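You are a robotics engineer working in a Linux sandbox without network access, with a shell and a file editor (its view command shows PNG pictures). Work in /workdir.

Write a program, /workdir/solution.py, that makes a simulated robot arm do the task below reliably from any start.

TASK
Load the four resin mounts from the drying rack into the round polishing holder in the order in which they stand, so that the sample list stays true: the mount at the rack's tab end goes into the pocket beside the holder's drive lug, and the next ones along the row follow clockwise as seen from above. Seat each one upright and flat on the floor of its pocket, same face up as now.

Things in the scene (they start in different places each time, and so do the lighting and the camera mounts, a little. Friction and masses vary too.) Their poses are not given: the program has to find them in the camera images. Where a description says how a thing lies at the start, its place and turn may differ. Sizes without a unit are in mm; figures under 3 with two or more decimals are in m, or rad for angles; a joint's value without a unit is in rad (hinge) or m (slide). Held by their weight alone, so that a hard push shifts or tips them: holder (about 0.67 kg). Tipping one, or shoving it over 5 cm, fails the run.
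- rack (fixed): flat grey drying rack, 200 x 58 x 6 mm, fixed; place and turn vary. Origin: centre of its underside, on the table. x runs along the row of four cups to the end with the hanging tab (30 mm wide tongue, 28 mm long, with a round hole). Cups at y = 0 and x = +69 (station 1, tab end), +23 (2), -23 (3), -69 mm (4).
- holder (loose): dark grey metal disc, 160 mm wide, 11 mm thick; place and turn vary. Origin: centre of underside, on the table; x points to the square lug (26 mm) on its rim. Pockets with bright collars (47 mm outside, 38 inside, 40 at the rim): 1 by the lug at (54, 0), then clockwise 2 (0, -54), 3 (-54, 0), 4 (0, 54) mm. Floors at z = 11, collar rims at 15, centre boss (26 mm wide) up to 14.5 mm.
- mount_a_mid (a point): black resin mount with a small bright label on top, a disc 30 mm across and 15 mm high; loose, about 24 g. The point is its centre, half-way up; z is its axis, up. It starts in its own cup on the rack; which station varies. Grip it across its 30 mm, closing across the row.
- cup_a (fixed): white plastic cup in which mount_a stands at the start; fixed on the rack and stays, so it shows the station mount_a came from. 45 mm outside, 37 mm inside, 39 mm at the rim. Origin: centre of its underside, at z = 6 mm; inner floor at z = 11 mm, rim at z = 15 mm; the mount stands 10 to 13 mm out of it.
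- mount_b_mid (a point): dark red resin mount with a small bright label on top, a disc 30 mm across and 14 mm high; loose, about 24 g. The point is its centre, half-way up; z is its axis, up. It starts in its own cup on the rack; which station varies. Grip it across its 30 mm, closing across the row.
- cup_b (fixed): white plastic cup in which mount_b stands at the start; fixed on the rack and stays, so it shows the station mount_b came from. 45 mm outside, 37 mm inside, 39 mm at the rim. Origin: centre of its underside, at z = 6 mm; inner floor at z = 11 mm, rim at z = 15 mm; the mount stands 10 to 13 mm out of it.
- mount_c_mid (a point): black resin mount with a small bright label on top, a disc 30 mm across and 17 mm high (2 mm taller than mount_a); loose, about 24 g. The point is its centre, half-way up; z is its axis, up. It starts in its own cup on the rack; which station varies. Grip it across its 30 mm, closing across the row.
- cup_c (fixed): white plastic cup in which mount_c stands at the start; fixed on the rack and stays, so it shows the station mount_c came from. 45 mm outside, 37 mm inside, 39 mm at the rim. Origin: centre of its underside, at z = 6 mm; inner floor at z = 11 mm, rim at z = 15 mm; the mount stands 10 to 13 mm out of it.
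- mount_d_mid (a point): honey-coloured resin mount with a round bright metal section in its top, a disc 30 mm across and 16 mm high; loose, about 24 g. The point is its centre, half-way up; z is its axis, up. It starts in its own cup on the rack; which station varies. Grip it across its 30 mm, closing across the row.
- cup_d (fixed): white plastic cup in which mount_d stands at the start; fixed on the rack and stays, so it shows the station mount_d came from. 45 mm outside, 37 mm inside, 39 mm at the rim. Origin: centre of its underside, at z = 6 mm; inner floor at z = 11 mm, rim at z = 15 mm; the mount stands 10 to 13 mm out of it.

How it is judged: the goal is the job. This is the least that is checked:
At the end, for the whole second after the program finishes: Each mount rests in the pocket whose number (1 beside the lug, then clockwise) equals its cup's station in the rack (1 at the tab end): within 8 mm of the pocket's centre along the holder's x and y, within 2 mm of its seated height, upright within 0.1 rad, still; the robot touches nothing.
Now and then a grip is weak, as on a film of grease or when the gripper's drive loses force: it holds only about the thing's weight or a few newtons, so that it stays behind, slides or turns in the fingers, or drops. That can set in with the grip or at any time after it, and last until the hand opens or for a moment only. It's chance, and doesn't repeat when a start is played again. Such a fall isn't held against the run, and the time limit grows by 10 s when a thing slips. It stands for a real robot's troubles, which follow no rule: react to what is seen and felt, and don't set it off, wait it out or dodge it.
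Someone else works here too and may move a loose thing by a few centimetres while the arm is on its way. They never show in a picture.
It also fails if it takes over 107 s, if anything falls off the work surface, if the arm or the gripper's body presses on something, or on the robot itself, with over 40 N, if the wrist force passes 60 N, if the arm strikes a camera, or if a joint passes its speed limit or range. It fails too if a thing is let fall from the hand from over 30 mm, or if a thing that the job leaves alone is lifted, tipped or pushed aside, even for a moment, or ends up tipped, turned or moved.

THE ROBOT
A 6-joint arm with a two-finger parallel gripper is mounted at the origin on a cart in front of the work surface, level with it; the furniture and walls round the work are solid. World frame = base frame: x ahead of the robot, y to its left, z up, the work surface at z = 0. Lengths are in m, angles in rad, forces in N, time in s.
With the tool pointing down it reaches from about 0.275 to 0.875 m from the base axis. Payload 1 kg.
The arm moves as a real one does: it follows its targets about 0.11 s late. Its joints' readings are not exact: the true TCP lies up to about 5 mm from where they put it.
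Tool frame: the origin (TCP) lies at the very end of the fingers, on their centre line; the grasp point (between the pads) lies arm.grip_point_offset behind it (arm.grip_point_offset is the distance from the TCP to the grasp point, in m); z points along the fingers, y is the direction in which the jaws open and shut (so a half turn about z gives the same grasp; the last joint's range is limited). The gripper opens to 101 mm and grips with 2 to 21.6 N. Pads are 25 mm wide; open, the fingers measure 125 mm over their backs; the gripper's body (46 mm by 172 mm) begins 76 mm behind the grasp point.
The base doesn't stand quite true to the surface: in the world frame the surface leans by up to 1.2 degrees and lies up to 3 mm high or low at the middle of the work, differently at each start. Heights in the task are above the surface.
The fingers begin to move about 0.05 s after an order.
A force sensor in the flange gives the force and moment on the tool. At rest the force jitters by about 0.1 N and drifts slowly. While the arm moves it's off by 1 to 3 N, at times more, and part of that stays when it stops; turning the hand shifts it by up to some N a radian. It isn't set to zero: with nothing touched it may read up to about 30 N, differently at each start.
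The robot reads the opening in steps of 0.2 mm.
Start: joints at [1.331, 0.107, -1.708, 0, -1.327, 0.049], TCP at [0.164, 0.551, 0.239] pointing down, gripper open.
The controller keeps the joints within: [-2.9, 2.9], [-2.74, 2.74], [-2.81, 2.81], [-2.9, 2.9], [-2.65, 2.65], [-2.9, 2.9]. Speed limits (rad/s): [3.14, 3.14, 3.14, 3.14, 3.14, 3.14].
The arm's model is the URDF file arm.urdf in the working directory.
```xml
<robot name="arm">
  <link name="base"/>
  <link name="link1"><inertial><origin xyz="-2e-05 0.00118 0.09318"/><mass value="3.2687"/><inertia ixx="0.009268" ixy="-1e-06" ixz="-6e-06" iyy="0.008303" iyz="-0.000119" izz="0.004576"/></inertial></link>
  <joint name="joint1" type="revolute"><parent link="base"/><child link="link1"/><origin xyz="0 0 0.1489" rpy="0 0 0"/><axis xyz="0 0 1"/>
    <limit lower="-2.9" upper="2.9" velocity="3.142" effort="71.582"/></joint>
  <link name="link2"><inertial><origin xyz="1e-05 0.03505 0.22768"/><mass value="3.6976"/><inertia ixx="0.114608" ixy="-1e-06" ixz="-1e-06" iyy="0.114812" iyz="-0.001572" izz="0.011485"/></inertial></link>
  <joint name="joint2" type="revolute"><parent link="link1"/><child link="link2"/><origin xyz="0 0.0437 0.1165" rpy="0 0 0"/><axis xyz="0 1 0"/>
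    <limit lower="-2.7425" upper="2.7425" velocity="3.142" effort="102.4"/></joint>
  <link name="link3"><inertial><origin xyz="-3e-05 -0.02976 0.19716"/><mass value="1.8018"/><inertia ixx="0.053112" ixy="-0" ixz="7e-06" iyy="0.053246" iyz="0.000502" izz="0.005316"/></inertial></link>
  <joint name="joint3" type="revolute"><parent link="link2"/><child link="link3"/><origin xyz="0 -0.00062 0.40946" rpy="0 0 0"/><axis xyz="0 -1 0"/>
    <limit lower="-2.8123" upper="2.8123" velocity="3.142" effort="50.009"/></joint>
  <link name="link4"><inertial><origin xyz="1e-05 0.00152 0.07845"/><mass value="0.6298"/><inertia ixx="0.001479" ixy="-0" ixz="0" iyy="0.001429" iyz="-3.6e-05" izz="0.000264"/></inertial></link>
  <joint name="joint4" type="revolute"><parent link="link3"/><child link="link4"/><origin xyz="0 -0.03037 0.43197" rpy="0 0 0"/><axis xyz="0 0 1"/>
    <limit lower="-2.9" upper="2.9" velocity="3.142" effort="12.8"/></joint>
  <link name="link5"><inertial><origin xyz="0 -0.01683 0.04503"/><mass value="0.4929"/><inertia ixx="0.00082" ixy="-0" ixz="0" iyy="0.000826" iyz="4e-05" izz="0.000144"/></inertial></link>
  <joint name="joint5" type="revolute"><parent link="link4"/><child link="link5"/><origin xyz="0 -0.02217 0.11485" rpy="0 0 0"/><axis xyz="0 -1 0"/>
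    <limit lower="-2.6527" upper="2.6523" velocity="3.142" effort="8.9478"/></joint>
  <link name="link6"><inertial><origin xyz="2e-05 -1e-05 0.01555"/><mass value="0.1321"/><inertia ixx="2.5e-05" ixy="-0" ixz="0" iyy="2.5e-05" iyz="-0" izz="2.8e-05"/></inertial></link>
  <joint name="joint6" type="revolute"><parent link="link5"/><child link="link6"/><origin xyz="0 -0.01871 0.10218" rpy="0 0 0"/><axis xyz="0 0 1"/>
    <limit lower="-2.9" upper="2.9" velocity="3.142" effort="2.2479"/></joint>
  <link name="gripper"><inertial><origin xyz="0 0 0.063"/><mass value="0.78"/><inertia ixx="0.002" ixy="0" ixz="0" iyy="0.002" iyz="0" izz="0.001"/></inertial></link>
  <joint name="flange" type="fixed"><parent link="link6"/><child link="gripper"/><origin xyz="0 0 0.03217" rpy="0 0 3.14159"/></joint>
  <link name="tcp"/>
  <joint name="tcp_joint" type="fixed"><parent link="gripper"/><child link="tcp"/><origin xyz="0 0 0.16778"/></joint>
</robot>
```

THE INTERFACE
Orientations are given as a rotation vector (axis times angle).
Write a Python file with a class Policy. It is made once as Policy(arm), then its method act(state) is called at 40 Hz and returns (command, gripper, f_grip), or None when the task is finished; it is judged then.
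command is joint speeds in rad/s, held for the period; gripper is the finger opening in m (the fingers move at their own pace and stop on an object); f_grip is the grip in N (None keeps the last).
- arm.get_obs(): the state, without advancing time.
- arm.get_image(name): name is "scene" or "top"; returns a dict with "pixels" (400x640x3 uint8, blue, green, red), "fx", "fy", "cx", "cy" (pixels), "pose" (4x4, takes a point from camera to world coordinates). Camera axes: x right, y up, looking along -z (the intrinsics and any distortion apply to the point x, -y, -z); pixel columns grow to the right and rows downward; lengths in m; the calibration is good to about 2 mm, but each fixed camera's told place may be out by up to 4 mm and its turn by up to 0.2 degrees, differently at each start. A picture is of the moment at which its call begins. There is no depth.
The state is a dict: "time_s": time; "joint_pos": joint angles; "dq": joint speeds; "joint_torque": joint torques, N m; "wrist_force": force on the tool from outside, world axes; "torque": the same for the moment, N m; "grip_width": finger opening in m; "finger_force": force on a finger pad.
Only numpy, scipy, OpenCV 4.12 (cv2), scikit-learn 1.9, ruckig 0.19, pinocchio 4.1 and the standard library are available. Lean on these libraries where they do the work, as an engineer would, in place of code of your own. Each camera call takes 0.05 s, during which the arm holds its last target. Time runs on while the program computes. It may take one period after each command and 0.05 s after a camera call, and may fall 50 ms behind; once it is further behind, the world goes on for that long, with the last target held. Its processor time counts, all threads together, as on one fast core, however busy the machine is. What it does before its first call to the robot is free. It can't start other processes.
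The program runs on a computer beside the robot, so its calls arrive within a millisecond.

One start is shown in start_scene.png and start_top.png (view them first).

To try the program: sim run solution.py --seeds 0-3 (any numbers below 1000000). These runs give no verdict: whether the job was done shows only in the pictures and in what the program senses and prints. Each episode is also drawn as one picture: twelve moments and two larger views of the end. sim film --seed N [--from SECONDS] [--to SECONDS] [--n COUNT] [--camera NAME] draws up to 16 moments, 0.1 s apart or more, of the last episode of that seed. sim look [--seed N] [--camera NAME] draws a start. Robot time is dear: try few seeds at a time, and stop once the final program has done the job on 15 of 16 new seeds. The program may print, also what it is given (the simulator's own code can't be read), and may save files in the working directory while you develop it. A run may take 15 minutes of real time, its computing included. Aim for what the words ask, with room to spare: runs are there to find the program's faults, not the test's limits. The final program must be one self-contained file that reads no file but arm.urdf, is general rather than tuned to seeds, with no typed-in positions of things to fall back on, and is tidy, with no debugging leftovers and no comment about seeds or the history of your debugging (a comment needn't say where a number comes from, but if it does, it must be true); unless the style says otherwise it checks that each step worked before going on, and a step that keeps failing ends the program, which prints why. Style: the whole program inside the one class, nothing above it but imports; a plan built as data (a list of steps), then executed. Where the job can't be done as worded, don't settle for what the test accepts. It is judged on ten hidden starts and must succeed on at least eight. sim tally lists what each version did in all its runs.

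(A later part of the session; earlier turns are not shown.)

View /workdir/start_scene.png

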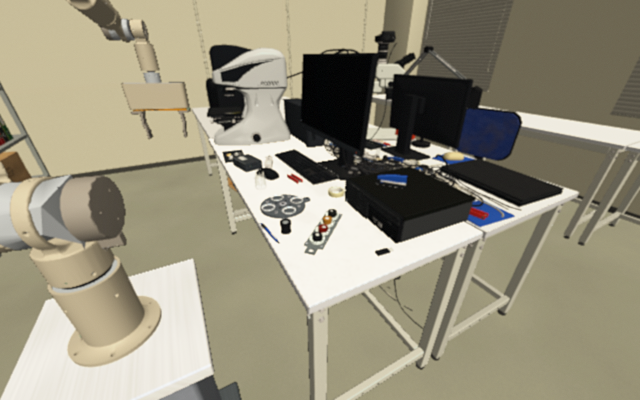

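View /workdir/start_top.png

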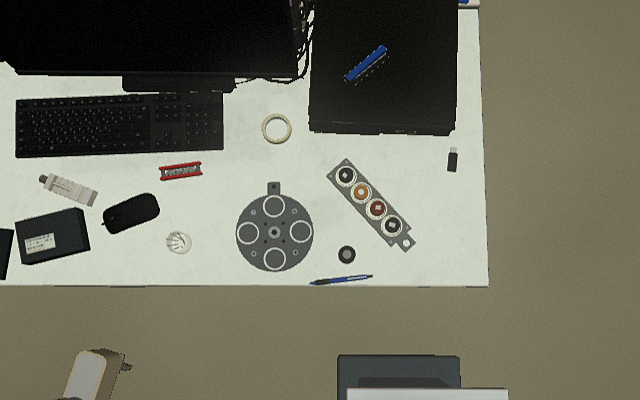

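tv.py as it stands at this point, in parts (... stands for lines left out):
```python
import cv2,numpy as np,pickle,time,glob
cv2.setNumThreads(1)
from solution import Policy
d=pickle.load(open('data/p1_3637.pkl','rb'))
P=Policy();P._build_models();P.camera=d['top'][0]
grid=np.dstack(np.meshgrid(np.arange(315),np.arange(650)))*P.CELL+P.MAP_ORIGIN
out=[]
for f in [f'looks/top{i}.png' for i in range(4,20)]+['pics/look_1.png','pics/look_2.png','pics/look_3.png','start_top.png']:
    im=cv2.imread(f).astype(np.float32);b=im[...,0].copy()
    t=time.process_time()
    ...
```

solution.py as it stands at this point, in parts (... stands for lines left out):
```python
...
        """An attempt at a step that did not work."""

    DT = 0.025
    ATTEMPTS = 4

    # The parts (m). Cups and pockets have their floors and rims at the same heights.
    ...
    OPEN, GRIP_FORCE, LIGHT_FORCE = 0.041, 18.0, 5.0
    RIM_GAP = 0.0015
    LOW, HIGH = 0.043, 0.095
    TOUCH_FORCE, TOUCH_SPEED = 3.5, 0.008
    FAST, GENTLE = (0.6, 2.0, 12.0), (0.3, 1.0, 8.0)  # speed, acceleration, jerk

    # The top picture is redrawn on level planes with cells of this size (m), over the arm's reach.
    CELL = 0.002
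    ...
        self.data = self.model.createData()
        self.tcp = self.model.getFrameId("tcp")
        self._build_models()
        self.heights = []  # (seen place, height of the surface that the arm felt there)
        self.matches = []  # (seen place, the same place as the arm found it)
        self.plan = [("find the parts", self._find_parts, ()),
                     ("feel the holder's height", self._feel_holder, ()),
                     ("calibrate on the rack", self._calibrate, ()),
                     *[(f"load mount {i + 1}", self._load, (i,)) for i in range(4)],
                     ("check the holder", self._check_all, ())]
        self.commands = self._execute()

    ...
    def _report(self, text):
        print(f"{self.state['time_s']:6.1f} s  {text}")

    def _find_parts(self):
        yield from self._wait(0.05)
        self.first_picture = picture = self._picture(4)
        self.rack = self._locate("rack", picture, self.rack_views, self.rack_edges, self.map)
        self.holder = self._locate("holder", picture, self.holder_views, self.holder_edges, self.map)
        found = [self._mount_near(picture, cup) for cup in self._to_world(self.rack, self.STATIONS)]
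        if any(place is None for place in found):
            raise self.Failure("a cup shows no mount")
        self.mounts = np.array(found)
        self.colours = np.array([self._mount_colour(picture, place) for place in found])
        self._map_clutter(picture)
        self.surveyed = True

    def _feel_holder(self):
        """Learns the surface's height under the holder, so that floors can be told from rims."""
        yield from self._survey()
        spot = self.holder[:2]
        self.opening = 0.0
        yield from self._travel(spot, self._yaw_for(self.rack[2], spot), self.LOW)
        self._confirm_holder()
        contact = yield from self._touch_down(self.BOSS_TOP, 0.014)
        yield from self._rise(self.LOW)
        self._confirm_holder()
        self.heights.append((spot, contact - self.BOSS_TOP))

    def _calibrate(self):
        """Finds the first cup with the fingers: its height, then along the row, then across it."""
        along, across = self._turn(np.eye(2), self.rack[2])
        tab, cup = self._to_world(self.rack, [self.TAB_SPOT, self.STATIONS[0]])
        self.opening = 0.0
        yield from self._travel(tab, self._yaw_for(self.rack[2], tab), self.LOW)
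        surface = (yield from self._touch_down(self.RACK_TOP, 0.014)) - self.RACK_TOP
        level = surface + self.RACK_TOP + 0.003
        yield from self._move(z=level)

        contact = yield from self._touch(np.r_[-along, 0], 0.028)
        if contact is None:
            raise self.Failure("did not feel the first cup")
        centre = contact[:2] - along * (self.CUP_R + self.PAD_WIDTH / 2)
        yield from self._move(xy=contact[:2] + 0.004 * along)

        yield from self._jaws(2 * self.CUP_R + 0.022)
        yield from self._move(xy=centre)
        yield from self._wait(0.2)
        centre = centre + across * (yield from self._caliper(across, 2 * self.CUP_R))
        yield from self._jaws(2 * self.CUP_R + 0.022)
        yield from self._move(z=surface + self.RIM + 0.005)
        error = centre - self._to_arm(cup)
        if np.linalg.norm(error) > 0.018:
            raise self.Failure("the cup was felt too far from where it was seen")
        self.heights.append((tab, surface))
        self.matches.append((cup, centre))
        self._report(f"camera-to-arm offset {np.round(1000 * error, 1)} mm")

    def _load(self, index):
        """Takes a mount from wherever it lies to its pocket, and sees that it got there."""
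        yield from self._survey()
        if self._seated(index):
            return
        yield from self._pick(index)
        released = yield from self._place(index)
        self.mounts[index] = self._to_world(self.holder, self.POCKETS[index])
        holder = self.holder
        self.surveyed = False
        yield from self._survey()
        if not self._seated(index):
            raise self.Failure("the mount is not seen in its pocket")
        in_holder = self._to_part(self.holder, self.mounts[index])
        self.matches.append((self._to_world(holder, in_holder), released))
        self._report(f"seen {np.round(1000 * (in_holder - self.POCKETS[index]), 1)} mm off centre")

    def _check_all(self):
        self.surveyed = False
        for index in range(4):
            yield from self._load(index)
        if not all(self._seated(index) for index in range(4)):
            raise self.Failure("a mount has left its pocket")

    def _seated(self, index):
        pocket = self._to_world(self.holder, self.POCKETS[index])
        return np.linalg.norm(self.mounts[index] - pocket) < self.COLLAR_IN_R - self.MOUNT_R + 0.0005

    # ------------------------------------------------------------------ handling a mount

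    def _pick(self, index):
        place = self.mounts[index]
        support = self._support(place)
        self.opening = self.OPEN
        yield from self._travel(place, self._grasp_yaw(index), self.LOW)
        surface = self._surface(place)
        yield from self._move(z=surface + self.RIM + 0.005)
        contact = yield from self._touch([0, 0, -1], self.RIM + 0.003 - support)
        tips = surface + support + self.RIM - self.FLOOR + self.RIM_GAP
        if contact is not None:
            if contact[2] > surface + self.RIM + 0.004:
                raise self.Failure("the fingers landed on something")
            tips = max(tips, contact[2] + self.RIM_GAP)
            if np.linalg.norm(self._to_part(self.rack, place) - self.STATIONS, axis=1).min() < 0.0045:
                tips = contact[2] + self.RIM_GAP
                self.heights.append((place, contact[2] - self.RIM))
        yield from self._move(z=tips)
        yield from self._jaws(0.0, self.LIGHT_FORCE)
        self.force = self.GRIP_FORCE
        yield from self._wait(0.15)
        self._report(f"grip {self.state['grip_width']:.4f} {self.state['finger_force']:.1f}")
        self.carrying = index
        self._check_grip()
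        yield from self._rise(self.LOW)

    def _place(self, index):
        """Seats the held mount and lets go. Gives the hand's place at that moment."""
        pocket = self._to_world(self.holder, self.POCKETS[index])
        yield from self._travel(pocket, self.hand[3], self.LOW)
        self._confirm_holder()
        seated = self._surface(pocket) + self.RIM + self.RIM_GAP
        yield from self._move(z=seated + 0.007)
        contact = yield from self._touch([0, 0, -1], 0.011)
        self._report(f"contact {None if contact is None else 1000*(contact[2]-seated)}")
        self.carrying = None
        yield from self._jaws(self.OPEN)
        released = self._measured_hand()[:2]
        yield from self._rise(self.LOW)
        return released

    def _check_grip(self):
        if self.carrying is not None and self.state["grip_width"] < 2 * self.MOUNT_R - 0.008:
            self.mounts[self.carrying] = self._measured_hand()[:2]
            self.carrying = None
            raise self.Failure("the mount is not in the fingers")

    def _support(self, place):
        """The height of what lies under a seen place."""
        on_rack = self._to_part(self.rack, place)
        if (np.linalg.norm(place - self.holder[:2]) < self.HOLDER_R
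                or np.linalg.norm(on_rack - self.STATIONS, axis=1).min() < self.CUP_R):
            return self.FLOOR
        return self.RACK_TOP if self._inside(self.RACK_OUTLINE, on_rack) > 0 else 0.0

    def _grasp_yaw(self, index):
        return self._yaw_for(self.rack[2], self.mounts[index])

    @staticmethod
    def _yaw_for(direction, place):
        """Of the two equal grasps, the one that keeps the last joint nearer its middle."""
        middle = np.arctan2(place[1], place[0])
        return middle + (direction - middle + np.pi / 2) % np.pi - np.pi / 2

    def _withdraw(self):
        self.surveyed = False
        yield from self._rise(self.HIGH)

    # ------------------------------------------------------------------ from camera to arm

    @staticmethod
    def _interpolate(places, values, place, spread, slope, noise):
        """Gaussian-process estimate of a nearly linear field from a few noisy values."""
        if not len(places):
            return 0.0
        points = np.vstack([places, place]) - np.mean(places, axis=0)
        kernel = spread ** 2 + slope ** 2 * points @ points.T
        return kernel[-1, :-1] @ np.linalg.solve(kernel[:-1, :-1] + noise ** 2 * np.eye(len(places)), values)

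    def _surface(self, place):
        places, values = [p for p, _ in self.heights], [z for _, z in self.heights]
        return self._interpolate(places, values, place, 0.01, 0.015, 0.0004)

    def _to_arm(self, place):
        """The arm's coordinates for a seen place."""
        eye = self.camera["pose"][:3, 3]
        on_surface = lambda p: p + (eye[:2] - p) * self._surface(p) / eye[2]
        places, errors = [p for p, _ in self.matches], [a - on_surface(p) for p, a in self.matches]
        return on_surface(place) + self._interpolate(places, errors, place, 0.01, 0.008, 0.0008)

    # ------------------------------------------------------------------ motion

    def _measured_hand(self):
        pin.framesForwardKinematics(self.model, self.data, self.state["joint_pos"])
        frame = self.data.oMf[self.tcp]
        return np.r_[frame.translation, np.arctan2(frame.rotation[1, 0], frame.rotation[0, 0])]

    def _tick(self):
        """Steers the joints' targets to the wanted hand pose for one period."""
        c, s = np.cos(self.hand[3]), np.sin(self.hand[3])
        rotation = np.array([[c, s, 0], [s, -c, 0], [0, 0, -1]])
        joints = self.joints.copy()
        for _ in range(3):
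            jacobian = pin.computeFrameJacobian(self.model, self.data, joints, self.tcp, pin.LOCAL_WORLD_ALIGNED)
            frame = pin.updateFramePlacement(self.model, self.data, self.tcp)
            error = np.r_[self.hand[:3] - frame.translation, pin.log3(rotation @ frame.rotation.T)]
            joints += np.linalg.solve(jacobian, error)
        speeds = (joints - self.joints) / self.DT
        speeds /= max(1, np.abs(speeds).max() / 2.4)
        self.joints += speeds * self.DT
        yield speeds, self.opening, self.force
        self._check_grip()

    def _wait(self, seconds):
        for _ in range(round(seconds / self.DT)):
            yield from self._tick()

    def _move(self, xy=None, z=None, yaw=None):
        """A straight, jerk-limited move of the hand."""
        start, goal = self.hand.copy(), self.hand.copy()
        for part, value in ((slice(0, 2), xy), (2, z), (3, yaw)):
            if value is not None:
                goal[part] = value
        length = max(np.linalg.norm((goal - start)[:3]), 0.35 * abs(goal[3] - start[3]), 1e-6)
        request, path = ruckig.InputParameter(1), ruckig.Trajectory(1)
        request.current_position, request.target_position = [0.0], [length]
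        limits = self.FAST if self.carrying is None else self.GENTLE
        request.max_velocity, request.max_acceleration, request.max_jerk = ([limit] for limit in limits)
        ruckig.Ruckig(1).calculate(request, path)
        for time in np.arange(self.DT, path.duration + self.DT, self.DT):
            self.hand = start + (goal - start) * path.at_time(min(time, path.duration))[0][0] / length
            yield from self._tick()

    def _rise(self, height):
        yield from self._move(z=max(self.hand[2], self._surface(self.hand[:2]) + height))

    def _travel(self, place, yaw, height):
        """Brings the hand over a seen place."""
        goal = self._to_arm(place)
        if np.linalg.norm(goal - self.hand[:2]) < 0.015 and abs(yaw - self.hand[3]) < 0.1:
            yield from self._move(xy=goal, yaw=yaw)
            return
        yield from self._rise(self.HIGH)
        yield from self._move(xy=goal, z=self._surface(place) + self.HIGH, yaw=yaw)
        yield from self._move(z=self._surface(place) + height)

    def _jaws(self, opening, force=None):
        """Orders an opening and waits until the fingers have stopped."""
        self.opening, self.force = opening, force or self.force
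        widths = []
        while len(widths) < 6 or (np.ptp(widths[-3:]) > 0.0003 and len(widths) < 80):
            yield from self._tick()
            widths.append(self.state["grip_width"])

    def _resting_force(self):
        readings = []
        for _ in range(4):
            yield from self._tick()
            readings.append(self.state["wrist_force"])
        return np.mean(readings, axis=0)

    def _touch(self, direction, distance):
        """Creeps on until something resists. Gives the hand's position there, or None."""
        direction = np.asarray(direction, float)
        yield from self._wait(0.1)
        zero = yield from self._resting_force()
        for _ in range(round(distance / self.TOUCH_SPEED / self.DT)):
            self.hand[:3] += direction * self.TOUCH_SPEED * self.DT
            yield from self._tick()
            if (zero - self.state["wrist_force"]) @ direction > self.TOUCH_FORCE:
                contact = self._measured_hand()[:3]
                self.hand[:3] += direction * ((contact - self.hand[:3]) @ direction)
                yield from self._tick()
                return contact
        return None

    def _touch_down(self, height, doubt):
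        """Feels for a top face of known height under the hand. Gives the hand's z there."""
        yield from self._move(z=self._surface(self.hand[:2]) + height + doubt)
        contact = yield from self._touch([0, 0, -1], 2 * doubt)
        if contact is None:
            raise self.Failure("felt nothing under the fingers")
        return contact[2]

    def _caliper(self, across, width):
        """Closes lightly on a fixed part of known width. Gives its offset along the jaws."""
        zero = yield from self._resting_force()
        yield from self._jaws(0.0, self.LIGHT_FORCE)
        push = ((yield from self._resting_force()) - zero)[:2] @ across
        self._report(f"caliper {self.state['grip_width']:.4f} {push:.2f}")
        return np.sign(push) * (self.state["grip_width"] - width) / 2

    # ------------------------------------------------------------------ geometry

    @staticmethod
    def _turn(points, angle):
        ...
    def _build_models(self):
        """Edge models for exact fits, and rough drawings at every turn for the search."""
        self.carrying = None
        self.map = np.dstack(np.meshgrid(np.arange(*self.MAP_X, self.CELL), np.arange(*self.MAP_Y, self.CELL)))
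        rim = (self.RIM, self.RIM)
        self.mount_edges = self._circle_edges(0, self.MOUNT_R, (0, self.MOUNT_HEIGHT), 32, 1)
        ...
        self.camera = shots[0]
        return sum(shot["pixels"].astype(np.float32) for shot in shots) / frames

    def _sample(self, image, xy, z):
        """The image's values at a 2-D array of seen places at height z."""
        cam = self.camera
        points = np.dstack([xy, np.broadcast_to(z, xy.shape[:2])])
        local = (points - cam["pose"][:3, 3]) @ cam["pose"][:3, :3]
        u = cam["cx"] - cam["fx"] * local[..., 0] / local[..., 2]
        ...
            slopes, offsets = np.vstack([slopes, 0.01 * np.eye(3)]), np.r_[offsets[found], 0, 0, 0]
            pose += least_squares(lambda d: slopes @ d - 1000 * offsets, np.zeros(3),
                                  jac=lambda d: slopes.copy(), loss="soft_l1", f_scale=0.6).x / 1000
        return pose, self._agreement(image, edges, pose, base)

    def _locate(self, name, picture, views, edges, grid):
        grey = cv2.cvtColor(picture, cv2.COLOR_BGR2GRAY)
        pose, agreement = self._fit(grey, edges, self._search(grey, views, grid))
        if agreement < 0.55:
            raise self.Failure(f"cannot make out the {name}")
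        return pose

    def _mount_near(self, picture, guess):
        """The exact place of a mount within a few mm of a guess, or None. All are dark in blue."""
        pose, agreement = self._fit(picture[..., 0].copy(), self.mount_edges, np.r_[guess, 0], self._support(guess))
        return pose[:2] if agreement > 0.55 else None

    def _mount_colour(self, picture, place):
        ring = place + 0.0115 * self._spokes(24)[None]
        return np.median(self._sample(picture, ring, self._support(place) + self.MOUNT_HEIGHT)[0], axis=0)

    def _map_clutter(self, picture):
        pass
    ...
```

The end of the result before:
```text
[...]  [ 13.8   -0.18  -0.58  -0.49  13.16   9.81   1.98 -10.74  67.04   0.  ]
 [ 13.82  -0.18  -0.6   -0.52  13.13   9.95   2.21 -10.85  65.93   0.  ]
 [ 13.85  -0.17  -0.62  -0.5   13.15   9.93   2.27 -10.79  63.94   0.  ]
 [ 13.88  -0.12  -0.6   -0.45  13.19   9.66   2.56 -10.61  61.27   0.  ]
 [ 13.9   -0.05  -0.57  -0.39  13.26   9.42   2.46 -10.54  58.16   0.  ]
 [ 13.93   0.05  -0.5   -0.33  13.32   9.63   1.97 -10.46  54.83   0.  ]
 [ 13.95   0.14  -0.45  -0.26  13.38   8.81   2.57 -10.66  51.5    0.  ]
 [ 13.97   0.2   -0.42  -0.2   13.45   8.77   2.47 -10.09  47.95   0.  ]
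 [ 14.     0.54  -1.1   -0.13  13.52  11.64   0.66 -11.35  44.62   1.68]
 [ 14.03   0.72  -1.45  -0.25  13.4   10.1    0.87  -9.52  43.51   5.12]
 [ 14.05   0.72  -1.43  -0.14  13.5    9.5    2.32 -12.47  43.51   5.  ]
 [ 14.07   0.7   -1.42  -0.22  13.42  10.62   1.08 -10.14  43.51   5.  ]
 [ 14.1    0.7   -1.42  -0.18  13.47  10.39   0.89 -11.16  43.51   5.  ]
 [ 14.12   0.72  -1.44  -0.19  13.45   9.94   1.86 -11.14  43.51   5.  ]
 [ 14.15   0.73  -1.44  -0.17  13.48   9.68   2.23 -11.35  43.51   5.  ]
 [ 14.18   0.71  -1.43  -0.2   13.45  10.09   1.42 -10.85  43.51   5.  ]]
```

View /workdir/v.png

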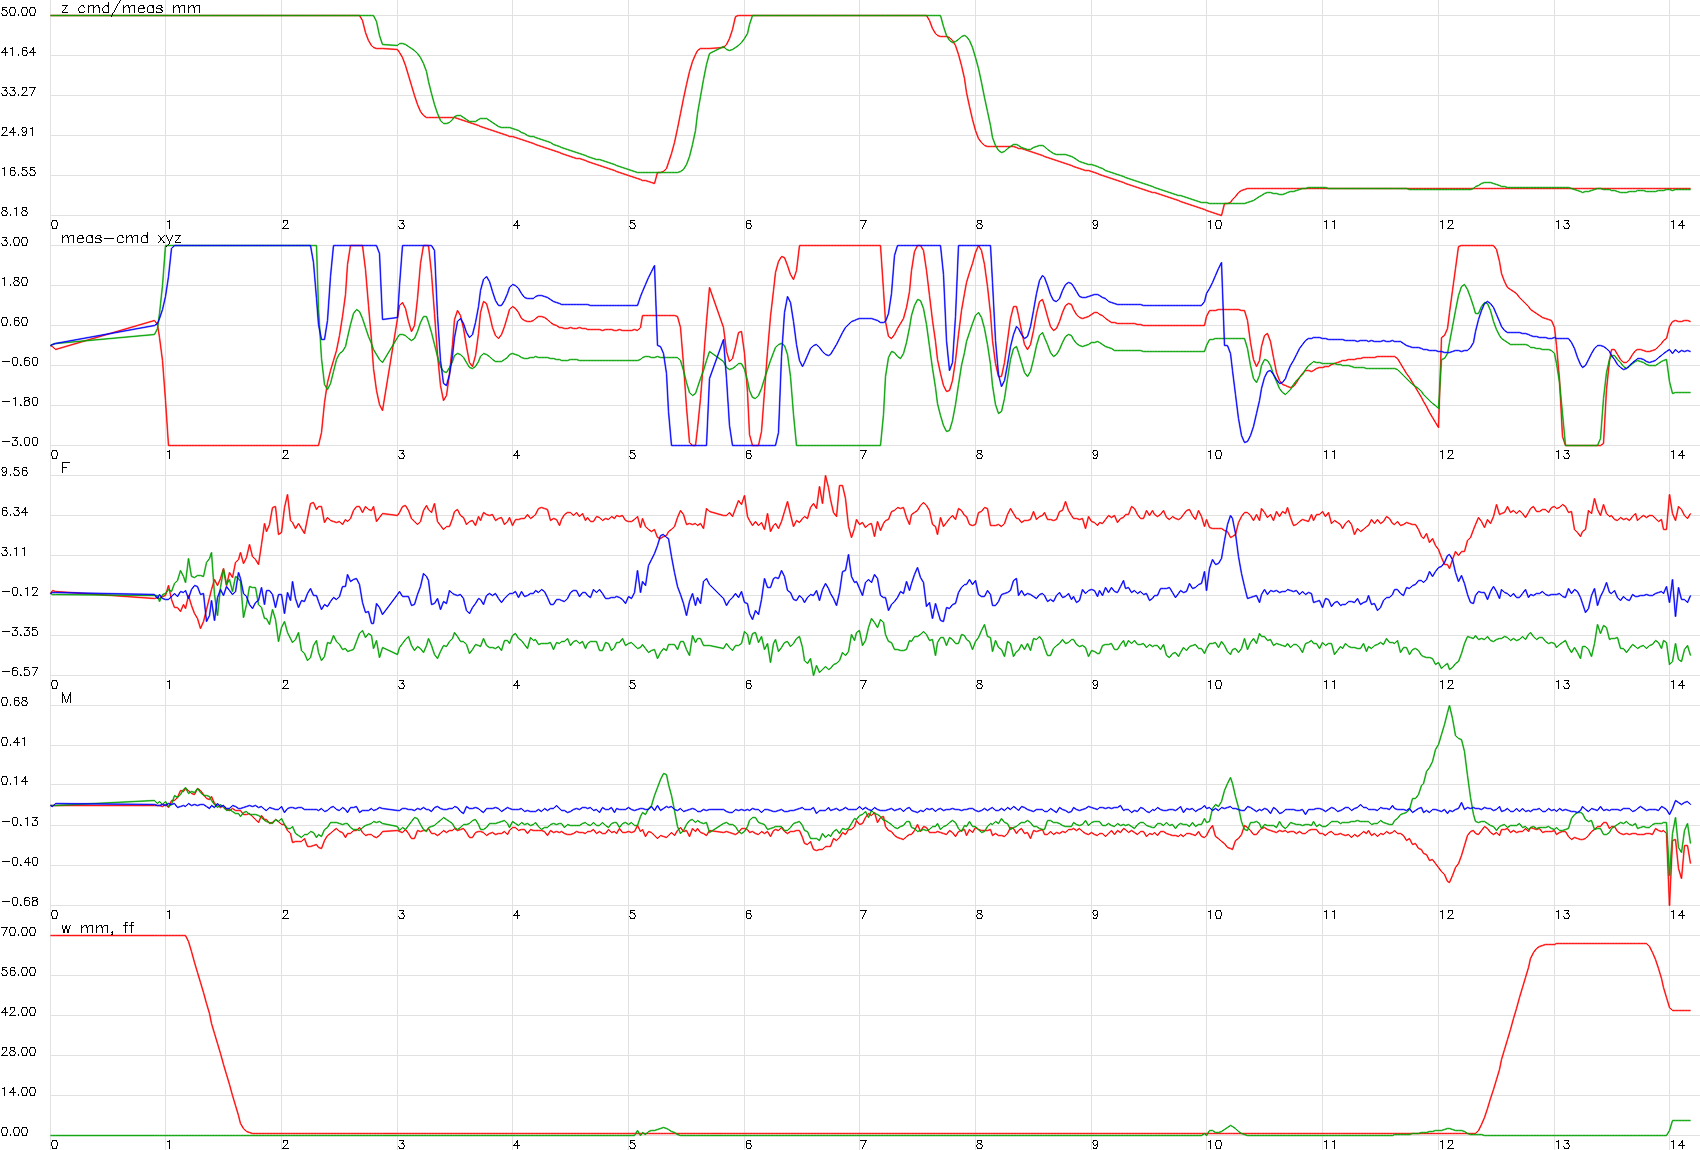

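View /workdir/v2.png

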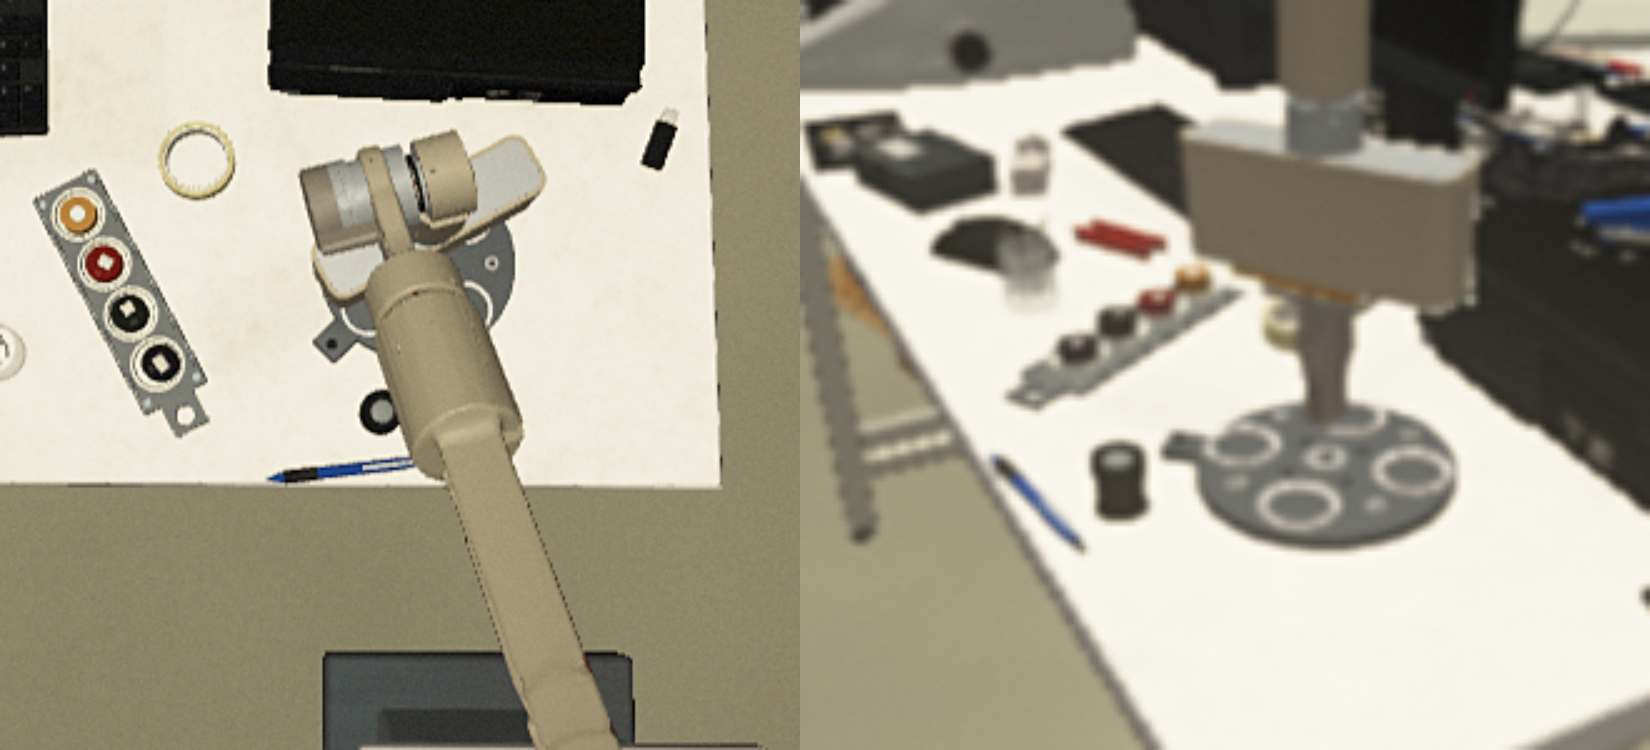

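```bash
cd /workdir; cat > ed.py <<'E'
import re
s=open('solution.py').read()
def method(name,new):
    global s
    m=re.search(r'(    @staticmethod\n)?    def '+name+r'\(.*?(?=\n    def |\n    @|\n    # ---|\Z)',s,re.S)
    assert m,name
    s=s[:m.start()]+new.strip('\n')+('\n' if new else '')+s[m.end():]
def rep(a,b):
    global s
    assert s.count(a)==1,(a,s.count(a))
    s=s.replace(a,b)
def save(): open('solution.py','w').write(s)
E
cat > e1.py <<'E'
import ed
from ed import method,rep
rep("ATTEMPTS = 4","ATTEMPTS = 5")
rep("""    TOUCH_FORCE, TOUCH_SPEED = 3.5, 0.008
    FAST, GENTLE = (0.6, 2.0, 12.0), (0.3, 1.0, 8.0)  # speed, acceleration, jerk
""","""    CLEARANCE = 0.05
    TOUCH_FORCE, TOUCH_SPEED, BUMP_FORCE = 3.5, 0.014, 22.0
    FAST, GENTLE = (0.6, 2.0, 7.0), (0.3, 1.0, 4.0)  # speed, acceleration, jerk
""")
rep("        self.carrying = None\n        self.map =","        self.map =")
rep("        self.heights = []","        self.carrying = None\n        self.surveyed = False\n        self.heights = []")
method('_find_parts','''
    def _find_parts(self):
        yield from self._wait(0.05)
        self.first_picture = picture = self._picture(4)
        self.side_view = self._side_view()
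        self.rack = self._locate("rack", picture, self.rack_views, self.rack_edges, self.map)
        self.holder = self._locate("holder", picture, self.holder_views, self.holder_edges, self.map)
        resin = self._resin_image(picture)
        found = [self._mount_near(resin, cup) for cup in self._to_world(self.rack, self.STATIONS)]
        if any(place is None for place in found):
            raise self.Failure("a cup shows no mount")
        self.mounts = np.array(found)
        self.colours = np.array([self._mount_colour(picture, place) for place in found])
        self.face_up = [True] * 4
        self.free_space = self._map_free_space(picture)
        self.surveyed = True
''')
method('_feel_holder','''
    def _feel_holder(self):
        """Learns the surface's height under the holder, so that floors can be told from rims."""
        yield from self._survey()
        spot = self.holder[:2]
        self.opening = 0.0
        yield from self._travel(spot, self._yaw_for(self.rack[2], spot))
        self._confirm_holder()
        contact = yield from self._touch_down(spot, self.BOSS_TOP)
        self._confirm_holder()
        self.heights.append((spot, contact - self.BOSS_TOP))
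''')
method('_calibrate','''
    def _calibrate(self):
        """Finds the first cup with the fingers: its height, then along the row, then across it."""
        along, across = self._turn(np.eye(2), self.rack[2])
        tab, cup = self._to_world(self.rack, [self.TAB_SPOT, self.STATIONS[0]])
        self.opening = 0.0
        yield from self._travel(tab, self._yaw_for(self.rack[2], tab))
        surface = (yield from self._touch_down(tab, self.RACK_TOP)) - self.RACK_TOP
        yield from self._move(z=surface + self.RACK_TOP + 0.004)

        contact = yield from self._touch(np.r_[-along, 0], 0.03)
        if contact is None:
            raise self.Failure("did not feel the first cup")
        centre = contact[:2] - along * (self.CUP_R + self.PAD_WIDTH / 2)
        yield from self._move(xy=contact[:2] + 0.003 * along)

        yield from self._jaws(2 * self.CUP_R + 0.022)
        yield from self._move(xy=centre)
        yield from self._centre_on_fixture(across)
        centre += across * ((self._measured_hand()[:2] - centre) @ across)
        yield from self._jaws(2 * self.CUP_R + 0.006)
        yield from self._move(z=surface + self.RIM + 0.005)
        error = centre - self._to_arm(cup)
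        if np.linalg.norm(error) > 0.018:
            raise self.Failure("the cup was felt too far from where it was seen")
        self.heights.append((tab, surface))
        self.matches.append((cup, centre))
        self._report(f"camera-to-arm offset {np.round(1000 * error, 1)} mm")
''')
method('_load','''
    def _load(self, index):
        """Takes a mount from wherever it lies to its pocket, and sees that it got there."""
        yield from self._survey()
        if self.carrying is None:
            if not self.face_up[index]:
                raise self.Failure("the mount lies face down")
            if self._seated(index):
                return
            yield from self._pick(index)
        holder = self.holder
        released, on_floor = yield from self._place(index)
        yield from self._survey()
        if not (self._seated(index) and self.face_up[index]):
            raise self.Failure("the mount is not seen standing in its pocket")
        in_holder = self._to_part(self.holder, self.mounts[index])
        place = self._to_world(holder, in_holder)
        if on_floor and np.linalg.norm(released - self._to_arm(place)) < 0.008:
            self.matches.append((place, released))
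        self._report(f"seen {1000 * np.linalg.norm(in_holder - self.POCKETS[index]):.1f} mm off centre")
''')
method('_check_all','''
    def _check_all(self):
        self.surveyed = False
        for index in range(4):
            yield from self._load(index)
        if not all(self._seated(index) for index in range(4)):
            raise self.Failure("a mount has left its pocket")
''')
method('_pick','''
    def _pick(self, index):
        """Feels for the rim round a mount and grips just above it. A stray is gripped as deep."""
        place = self.mounts[index]
        in_cup = np.linalg.norm(self._to_part(self.rack, place) - self.STATIONS, axis=1).min() < 0.0045
        surface = self._surface(place)
        tips = surface + self._support(place) + self.RIM - self.FLOOR + self.RIM_GAP
        self.opening = self.OPEN
        yield from self._travel(place, self._yaw_for(self.rack[2] if in_cup else self._free_direction(index), place))
        yield from self._move(z=surface + self.RIM + 0.005)
        contact = yield from self._touch([0, 0, -1], self.hand[2] - tips + (0.008 if in_cup else 0.003))
        if contact is not None:
            if contact[2] > surface + self.RIM + 0.004:
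                raise self.Failure("the fingers landed on something")
            if in_cup:
                self.heights.append((place, contact[2] - self.RIM))
            tips = contact[2] + self.RIM_GAP if in_cup else max(tips, contact[2] + self.RIM_GAP)
        yield from self._move(z=tips)
        yield from self._jaws(0.0, self.LIGHT_FORCE)
        self.force = self.GRIP_FORCE
        yield from self._wait(0.15)
        width, force = self.state["grip_width"], self.state["finger_force"]
        if abs(width - 2 * self.MOUNT_R) > 0.004 or force < self.GRIP_FORCE / 2:
            yield from self._jaws(self.OPEN)
            raise self.Failure(f"poor grip ({1000 * width:.1f} mm, {force:.1f} N)")
        self.carrying = index
        self.grip_height = self._measured_hand()[2] - self._surface(place) - self._support(place)
        yield from self._rise(self.LOW)
''')
method('_place','''
    def _place(self, index):
        """Seats the held mount and lets go. Gives the hand's place then, and whether the floor was felt."""
        pocket = self._to_world(self.holder, self.POCKETS[index])
        yield from self._carry(pocket)
        self._confirm_holder()
        aim, seated = self._to_arm(pocket), self._surface(pocket) + self.FLOOR + self.grip_height
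        for shift in [np.zeros(2), *(0.004 * self._spokes(6)), np.zeros(2)]:
            yield from self._move(z=seated + 0.007)
            yield from self._move(xy=aim + shift)
            contact = yield from self._touch([0, 0, -1], 0.015)
            self._confirm_holder()
            if contact is None:
                raise self.Failure("felt no floor under the mount")
            self._report(f"contact {1000*(contact[2]-seated):.1f}")
            on_floor = contact[2] < seated + (self.RIM - self.FLOOR) / 2
            if on_floor:
                break
        yield from self._wait(0.1)
        released = self._measured_hand()[:2]
        self.carrying, self.surveyed = None, False
        self.mounts[index] = pocket
        yield from self._jaws(self.OPEN)
        return released, on_floor
''')
method('_grasp_yaw','''
    def _free_direction(self, index):
        """The grasp direction that keeps the fingers furthest from other mounts and from clutter."""
        place, others = self.mounts[index], np.delete(self.mounts, index, axis=0)
        corners = np.array([[x, y] for x in (-0.0125, 0, 0.0125) for y in (-0.033, -0.02, 0.02, 0.033)])

        def room(direction):
            fingers = self._to_world(np.r_[place, direction], corners)
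            to_mounts = np.linalg.norm(fingers[:, None] - others, axis=2).min() - self.MOUNT_R
            return min(to_mounts, self._clearance(fingers).min(), 0.015)

        return max(self.rack[2] + np.radians([0, 20, -20, 45, -45, 70, -70, 90]), key=room)
''')
method('_withdraw','''
    def _withdraw(self):
        """Gets clear after a failed attempt, so that the next one starts with a new look."""
        self.surveyed = False
        if self.carrying is not None:
            try:
                yield from self._rise(self.LOW)
                return
            except self.Failure as failure:
                self._report(failure)
        self.opening = self.OPEN
        yield from self._rise(self.HIGH)
''')
rep('''    def _move(self, xy=None, z=None, yaw=None):
        """A straight, jerk-limited move of the hand."""''','''    def _move(self, xy=None, z=None, yaw=None, bow=(0.0, 0.0)):
        """A jerk-limited move of the hand, straight or bowed sideways. Only rising goes unguarded."""''')
rep('''0.35 * abs(goal[3] - start[3]), 1e-6)
''','''0.35 * abs(goal[3] - start[3]))
        if length < 1e-4:
            return
        length = np.hypot(length, 3 * np.linalg.norm(bow))
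        guarded, zero = xy is not None or goal[2] < start[2], self.state["wrist_force"]
''')
rep('''            self.hand = start + (goal - start) * path.at_time(min(time, path.duration))[0][0] / length
            yield from self._tick()
''','''            share = path.at_time(min(time, path.duration))[0][0] / length
            self.hand = start + (goal - start) * share + 4 * share * (1 - share) * np.r_[bow, 0, 0]
            yield from self._tick()
            if guarded and yaw is None and np.linalg.norm(self.state["wrist_force"] - zero) > self.BUMP_FORCE:
                self.hand = self._measured_hand()
                raise self.Failure("bumped into something")
''')
method('_travel','''
    def _travel(self, place, yaw):
        """Brings the empty hand over a seen place, above all clutter unless it is there already."""
        goal = self._to_arm(place)
        if np.linalg.norm(goal - self.hand[:2]) < 0.01 and abs(yaw - self.hand[3]) < 0.1:
            yield from self._move(xy=goal)
            return
        yield from self._rise(self.HIGH)
        yield from self._move(xy=goal, z=self._surface(place) + self.HIGH, yaw=yaw)

    def _carry(self, place):
        """Brings the held mount over a seen place: low if a route is clear, as a slip then does no harm."""
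        goal = self._to_arm(place)
        bow = self._low_route(place + self.hand[:2] - goal, place)
        if bow is None:
            yield from self._rise(self.HIGH)
            yield from self._move(xy=goal, z=self._surface(place) + self.HIGH)
            yield from self._move(z=self._surface(place) + self.LOW)
        else:
            yield from self._move(xy=goal, z=self._surface(place) + self.LOW, bow=bow)

    def _low_route(self, start, goal):
        """The bow of the best route that keeps off the clutter and the table's edge, or None."""
        shares = np.linspace(0, 1, 60)[:, None]
        others = np.delete(self.mounts, self.carrying, axis=0)
        best_cost, best_bow = np.inf, None
        for bow in [np.zeros(2), *(size * way for size in np.arange(0.02, 0.15, 0.02) for way in self._spokes(12))]:
            route = start + (goal - start) * shares + 4 * shares * (1 - shares) * bow
            room = self._clearance(route)
            needed = np.minimum(*(room[end] - 0.003 + 0.2 * np.linalg.norm(route - route[end], axis=1)
                                  for end in (0, -1)))
            steps = np.linalg.norm(np.diff(route, axis=0), axis=1)
            over_mounts = np.linalg.norm(route[1:, None] - others, axis=2).min(axis=1) < 0.035
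            cost = steps @ (1 + 3 * over_mounts) + 0.2 * np.linalg.norm(bow)
            if cost < best_cost and np.all(room >= np.minimum(needed, self.CLEARANCE)):
                best_cost, best_bow = cost, bow
        return best_bow
''')
method('_touch_down','''
    def _touch_down(self, place, height):
        """Feels for a top face of known height at a seen place under the hand. Gives the hand's z there."""
        doubt = 0.015
        yield from self._move(z=self._surface(place) + height + doubt)
        contact = yield from self._touch([0, 0, -1], 2 * doubt + 0.004)
        if contact is None:
            raise self.Failure("felt nothing under the fingers")
        return contact[2]
''')
method('_caliper','''
    def _centre_on_fixture(self, across):
        """Closes the jaws on the first cup and yields to their pull until the hand is centred on it."""
        self.opening, self.force = 0.0, 2 * self.LIGHT_FORCE
        widths = []
        for _ in range(round(3 / self.DT)):
            yield from self._tick()
            pull = (self._measured_hand() - self.hand)[:2] @ across
            if self.state["finger_force"] > 1:
                self.hand[:2] += 0.15 * pull * across
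                widths.append(self.state["grip_width"])
            if len(widths) >= 12 and np.ptp(widths[-8:]) < 0.0003 and abs(pull) < 0.0005:
                self._report(f"cup {widths[-1]:.4f}")
                if abs(widths[-1] - 2 * self.CUP_R) < 0.003:
                    return
                break
        yield from self._jaws(2 * self.CUP_R + 0.022)
        raise self.Failure("the jaws did not close on the first cup")
''')
for n in ('_mount_near','_mount_colour','_map_clutter','_confirm_holder'): method(n,'')
rep("""    def _sample(self, image, xy, z):
        \"\"\"The image's values at a 2-D array of seen places at height z.\"\"\"
        cam = self.camera
""","""    def _side_view(self):
        shot = self.arm.get_image("scene")
        return cv2.cvtColor(shot["pixels"], cv2.COLOR_BGR2GRAY).astype(np.float32), shot

    def _sample(self, image, xy, z, camera=None):
        \"\"\"The image's values at a 2-D array of seen places at height z.\"\"\"
        cam = camera or self.camera
""")
method('_survey','''
    @staticmethod
    def _resin_image(picture):
        """An image in which black, red and honey are all darker than any grey."""
        blue, red = picture[..., 0], picture[..., 2]
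        return blue - 0.5 * np.maximum(red - blue, 0)

    def _mount_near(self, resin, guess):
        """The exact place of a mount within a few mm of a guess, or None."""
        base = self._support(guess)
        pose, agreement = self._fit(resin, self.mount_edges, np.r_[guess, 0], base)
        rings = pose[:2] + np.array([0.0115, 0.0175])[:, None, None] * self._spokes(24)
        inner, outer = self._sample(resin, rings, base + self.MOUNT_HEIGHT / 2)
        return pose[:2] if agreement > 0.6 and np.percentile(outer - inner, 25) > 10 else None

    def _mount_colour(self, picture, place):
        ring = place + 0.0115 * self._spokes(24)[None]
        return np.median(self._sample(picture, ring, self._support(place) + self.MOUNT_HEIGHT)[0], axis=0)

    def _shows_label(self, resin, place):
        top = self._sample(resin, self._grid(place, 0.004), self._support(place) + self.MOUNT_HEIGHT)
        ring = self._sample(resin, place + 0.0115 * self._spokes(24)[None], self._support(place) + self.MOUNT_HEIGHT)
        return top.max() > np.median(ring) + 35

    def _stray_guesses(self, resin):
        """The most mount-like spots among those that have darkened since the first picture."""
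        now = self._sample(resin, self.map, self.RIM)
        before = self._sample(self._resin_image(self.first_picture), self.map, self.RIM)
        radii = np.linalg.norm(self._grid(0, 0.022), axis=2)
        inner, outer = ((radii > low) & (radii < high) for low, high in ((0.008, 0.014), (0.017, 0.022)))
        scores = cv2.filter2D(now, -1, outer / outer.sum() - inner / inner.sum())
        darkening = cv2.filter2D(before - now, -1, inner / inner.sum())
        peaks = (scores == cv2.dilate(scores, np.ones((9, 9)))) & (scores > 10) & (darkening > 12)
        return self.map[peaks][np.argsort(-scores[peaks])[:25]]

    def _find_mounts(self, picture):
        """Finds all four mounts, telling them apart by colour and by where each was last known to be."""
        resin = self._resin_image(picture)

        def guesses():
            yield from self.mounts
            yield from self._to_world(self.holder, self.POCKETS)
            yield from self._to_world(self.rack, self.STATIONS)
            yield from self._stray_guesses(resin)

        found = []
        for guess in guesses():
            place = self._mount_near(resin, guess)
            if place is not None and all(np.linalg.norm(place - other) > 0.02 for other in found):
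                found.append(place)
            if len(found) == 4:
                break
        else:
            raise self.Failure(f"only {len(found)} mounts are seen lying flat")
        found = np.array(found)
        colours = np.array([self._mount_colour(picture, place) for place in found])
        costs = (np.sqrt(np.linalg.norm(self.mounts[:, None] - found, axis=2))
                 + np.linalg.norm(self.colours[:, None] - colours, axis=2) / 200)
        self.mounts = found[linear_sum_assignment(costs)[1]]
        self.face_up = [self._shows_label(resin, place) for place in self.mounts]

    def _map_free_space(self, picture):
        """For each map cell, the distance to the nearest thing that is not table, rack or holder."""
        plan = self._sample(picture, self.map, 0.0)
        grey = cv2.cvtColor(plan, cv2.COLOR_BGR2GRAY)
        to_holder = np.linalg.norm(self.map - self.holder[:2], axis=2)
        table = np.median(plan[(to_holder > self.HOLDER_R + 0.01) & (to_holder < self.HOLDER_R + 0.03)], axis=0)
        unlike_table = np.abs(cv2.blur(plan, (2, 2)) - table).max(axis=2) > 0.25 * table.mean()
        outlined = cv2.morphologyEx(cv2.blur(grey, (2, 2)), cv2.MORPH_BLACKHAT, np.ones((5, 5))) > 0.07 * table.mean()
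        on_rack, on_holder = self._to_part(self.rack, self.map), self._to_part(self.holder, self.map)
        parts = ((to_holder < self.HOLDER_R + 0.008)
                 | np.all(np.abs(on_holder - [0.088, 0]) < 0.021, axis=2)
                 | np.all(np.abs(on_rack - [0.014, 0]) < [0.122, 0.037], axis=2))
        free = parts | ~(unlike_table | outlined)
        return cv2.distanceTransform(free.astype(np.uint8), cv2.DIST_L2, 5) * self.CELL

    def _clearance(self, places):
        cols, rows = np.round((places - self.map[0, 0]) / self.CELL).astype(int).T
        return self.free_space[rows.clip(0, self.map.shape[0] - 1), cols.clip(0, self.map.shape[1] - 1)]

    def _confirm_holder(self):
        """Checks from the side, where the hand does not hide it, that the holder has not been moved."""
        (before, camera), (now, _) = self.side_view, self._side_view()
        reach = 0.02
        patch = self._sample(before, self._grid(self.holder[:2], 0.09), self.FLOOR, camera)
        area = self._sample(now, self._grid(self.holder[:2], 0.09 + reach), self.FLOOR, camera)
        cells = len(area) - len(patch) + 1
        misfit = [[np.minimum(np.abs(area[row:row + len(patch), col:col + len(patch)] - patch), 30).mean()
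                   for col in range(cells)] for row in range(cells)]
        shift = np.array(cv2.minMaxLoc(np.array(misfit))[2]) * self.CELL - reach
        self._report(f"confirm {shift} {np.min(misfit):.1f} {np.median(misfit):.1f}")
        if np.linalg.norm(shift) > 0.003:
            raise self.Failure("the holder has been moved")

    def _survey(self):
        """Unless the last look still holds, moves the arm out of the view and finds the loose parts."""
        if self.surveyed:
            return
        if self.carrying is None:
            eye = self.camera["pose"][:2, 3]
            yield from self._rise(self.HIGH)
            yield from self._move(xy=0.3 * eye / np.linalg.norm(eye), yaw=self.hand[3])
        else:
            yield from self._carry(self._spot_beside_holder())
        yield from self._wait(0.05)
        picture, side_view = self._picture(2), self._side_view()
        holder, agreement = self._fit(cv2.cvtColor(picture, cv2.COLOR_BGR2GRAY), self.holder_edges, self.holder)
        if agreement < 0.75:
            holder = self._locate("holder", picture, self.holder_views, self.holder_edges,
                                  self._grid(self.holder[:2], 0.24))
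        riding = np.linalg.norm(self.mounts - self.holder[:2], axis=1) < self.HOLDER_R
        self.mounts[riding] = self._to_world(holder, self._to_part(self.holder, self.mounts[riding]))
        self.holder, self.side_view = holder, side_view
        if self.carrying is None:
            self._find_mounts(picture)
        self.surveyed = True

    def _spot_beside_holder(self):
        """A free place over the table from which the arm does not hide the holder."""
        bearing = np.arctan2(self.holder[1], self.holder[0])
        offsets = [[ahead, side] for ahead in np.arange(-0.14, 0.11, 0.02) for side in (-0.22, 0.22)]
        spots = self._to_world(np.r_[self.holder[:2], bearing], offsets)
        room = np.minimum(self._clearance(spots), self.CLEARANCE + 0.02)
        return spots[np.argmax(room - 0.05 * np.linalg.norm(spots - self.hand[:2], axis=1))]
''')
ed.s=ed.s.replace('\n\n\n\n\n\n','\n\n').replace('return pose\n\n\n\n\n','return pose\n\n')
ed.save()
E
python3 e1.py; sed -i 's/^from ed/from ed/' e1.py
cat > tv3.py <<'E'
import cv2,numpy as np,pickle,time
from solution import Policy
d=pickle.load(open('data/p1_3637.pkl','rb'))
P=Policy(None);P.camera=d['top'][0];out=[]
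for i in range(4,20):
    im=cv2.imread(f'looks/top{i}.png').astype(np.float32)
    P.rack=P._locate('r',im,P.rack_views,P.rack_edges,P.map);P.holder=P._locate('h',im,P.holder_views,P.holder_edges,P.map)
    res=P._resin_image(im)
    ms=[P._mount_near(res,c) for c in P._to_world(P.rack,P.STATIONS)]
    print(i,round(P._agreement(cv2.cvtColor(im,6),P.holder_edges,P.holder),2),[round(float(P._agreement(res,P.mount_edges,np.r_[m,0],.011)),2) for m in ms],[bool(P._shows_label(res,m)) for m in ms],[P._mount_near(res,c) for c in P._to_world(P.holder,P.POCKETS)])
    P.free_space=P._map_free_space(im);P.mounts=np.array(ms)
    v=P._sample(im,P.map,0).clip(0,255).astype('uint8');v[P.free_space==0]=(0,0,255);v[np.abs(P.free_space-.05)<.001]=(255,100,0)
    for k in range(4):
        P.carrying=k;g=P._to_world(P.holder,P.POCKETS[k]);s=P.mounts[k].copy();b=P._low_route(s,g);sh=np.linspace(0,1,30)[:,None]
        r=s+(g-s)*sh+4*sh*(1-sh)*(b if b is not None else 0)
        cv2.polylines(v,[((r-P.map[0,0])/P.CELL).astype(np.int32)],False,(0,160,0) if b is not None else (255,0,255));P.mounts[k]=g
    out.append(v[130:530,40:260].transpose(1,0,2)[::-1,::-1])
cv2.imwrite('v.png',np.vstack([np.hstack(out[i:i+4]) for i in range(0,16,4)]))
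E
python3 tv3.py
```

View /workdir/v.png

```text
4 0.99 [1.0, 0.94, 0.97, 0.97] [True, True, True, True] [None, None, None, None]
5 0.72 [0.72, 0.78, 0.78, 0.84] [True, True, True, True] [None, None, None, None]
6 0.93 [0.72, 0.81, 0.94, 0.84] [True, True, True, True] [None, None, None, None]
7 0.9 [0.97, 0.88, 0.97, 1.0] [True, True, True, True] [None, None, None, None]
8 0.9 [0.91, 0.94, 0.94, 1.0] [True, True, True, True] [None, None, None, None]
9 0.81 [0.97, 0.97, 0.97, 0.91] [True, True, True, True] [None, None, None, None]
10 0.69 [0.94, 0.81, 0.97, 0.81] [True, True, True, True] [None, None, None, None]
11 0.99 [1.0, 0.94, 0.84, 0.78] [True, True, True, True] [None, None, None, None]
12 0.8 [0.97, 0.97, 0.88, 0.81] [True, True, True, True] [None, None, None, None]
13 0.99 [0.88, 1.0, 0.81, 0.97] [True, True, True, True] [None, None, None, None]
14 1.0 [0.94, 0.94, 0.88, 0.94] [True, True, True, True] [None, None, None, None]
15 0.94 [0.88, 0.94, 1.0, 0.91] [True, True, True, True] [None, None, None, None]
16 0.78 [0.97, 0.88, 0.84, 0.91] [True, True, True, True] [None, None, None, None]
17 0.99 [0.84, 0.78, 0.91, 0.91] [True, True, True, True] [None, None, None, None]
18 0.66 [0.97, 0.97, 0.97, 1.0] [True, True, True, True] [None, None, None, None]
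19 0.74 [0.81, 0.72, 0.91, 0.97] [True, True, True, True] [None, None, None, None]
```

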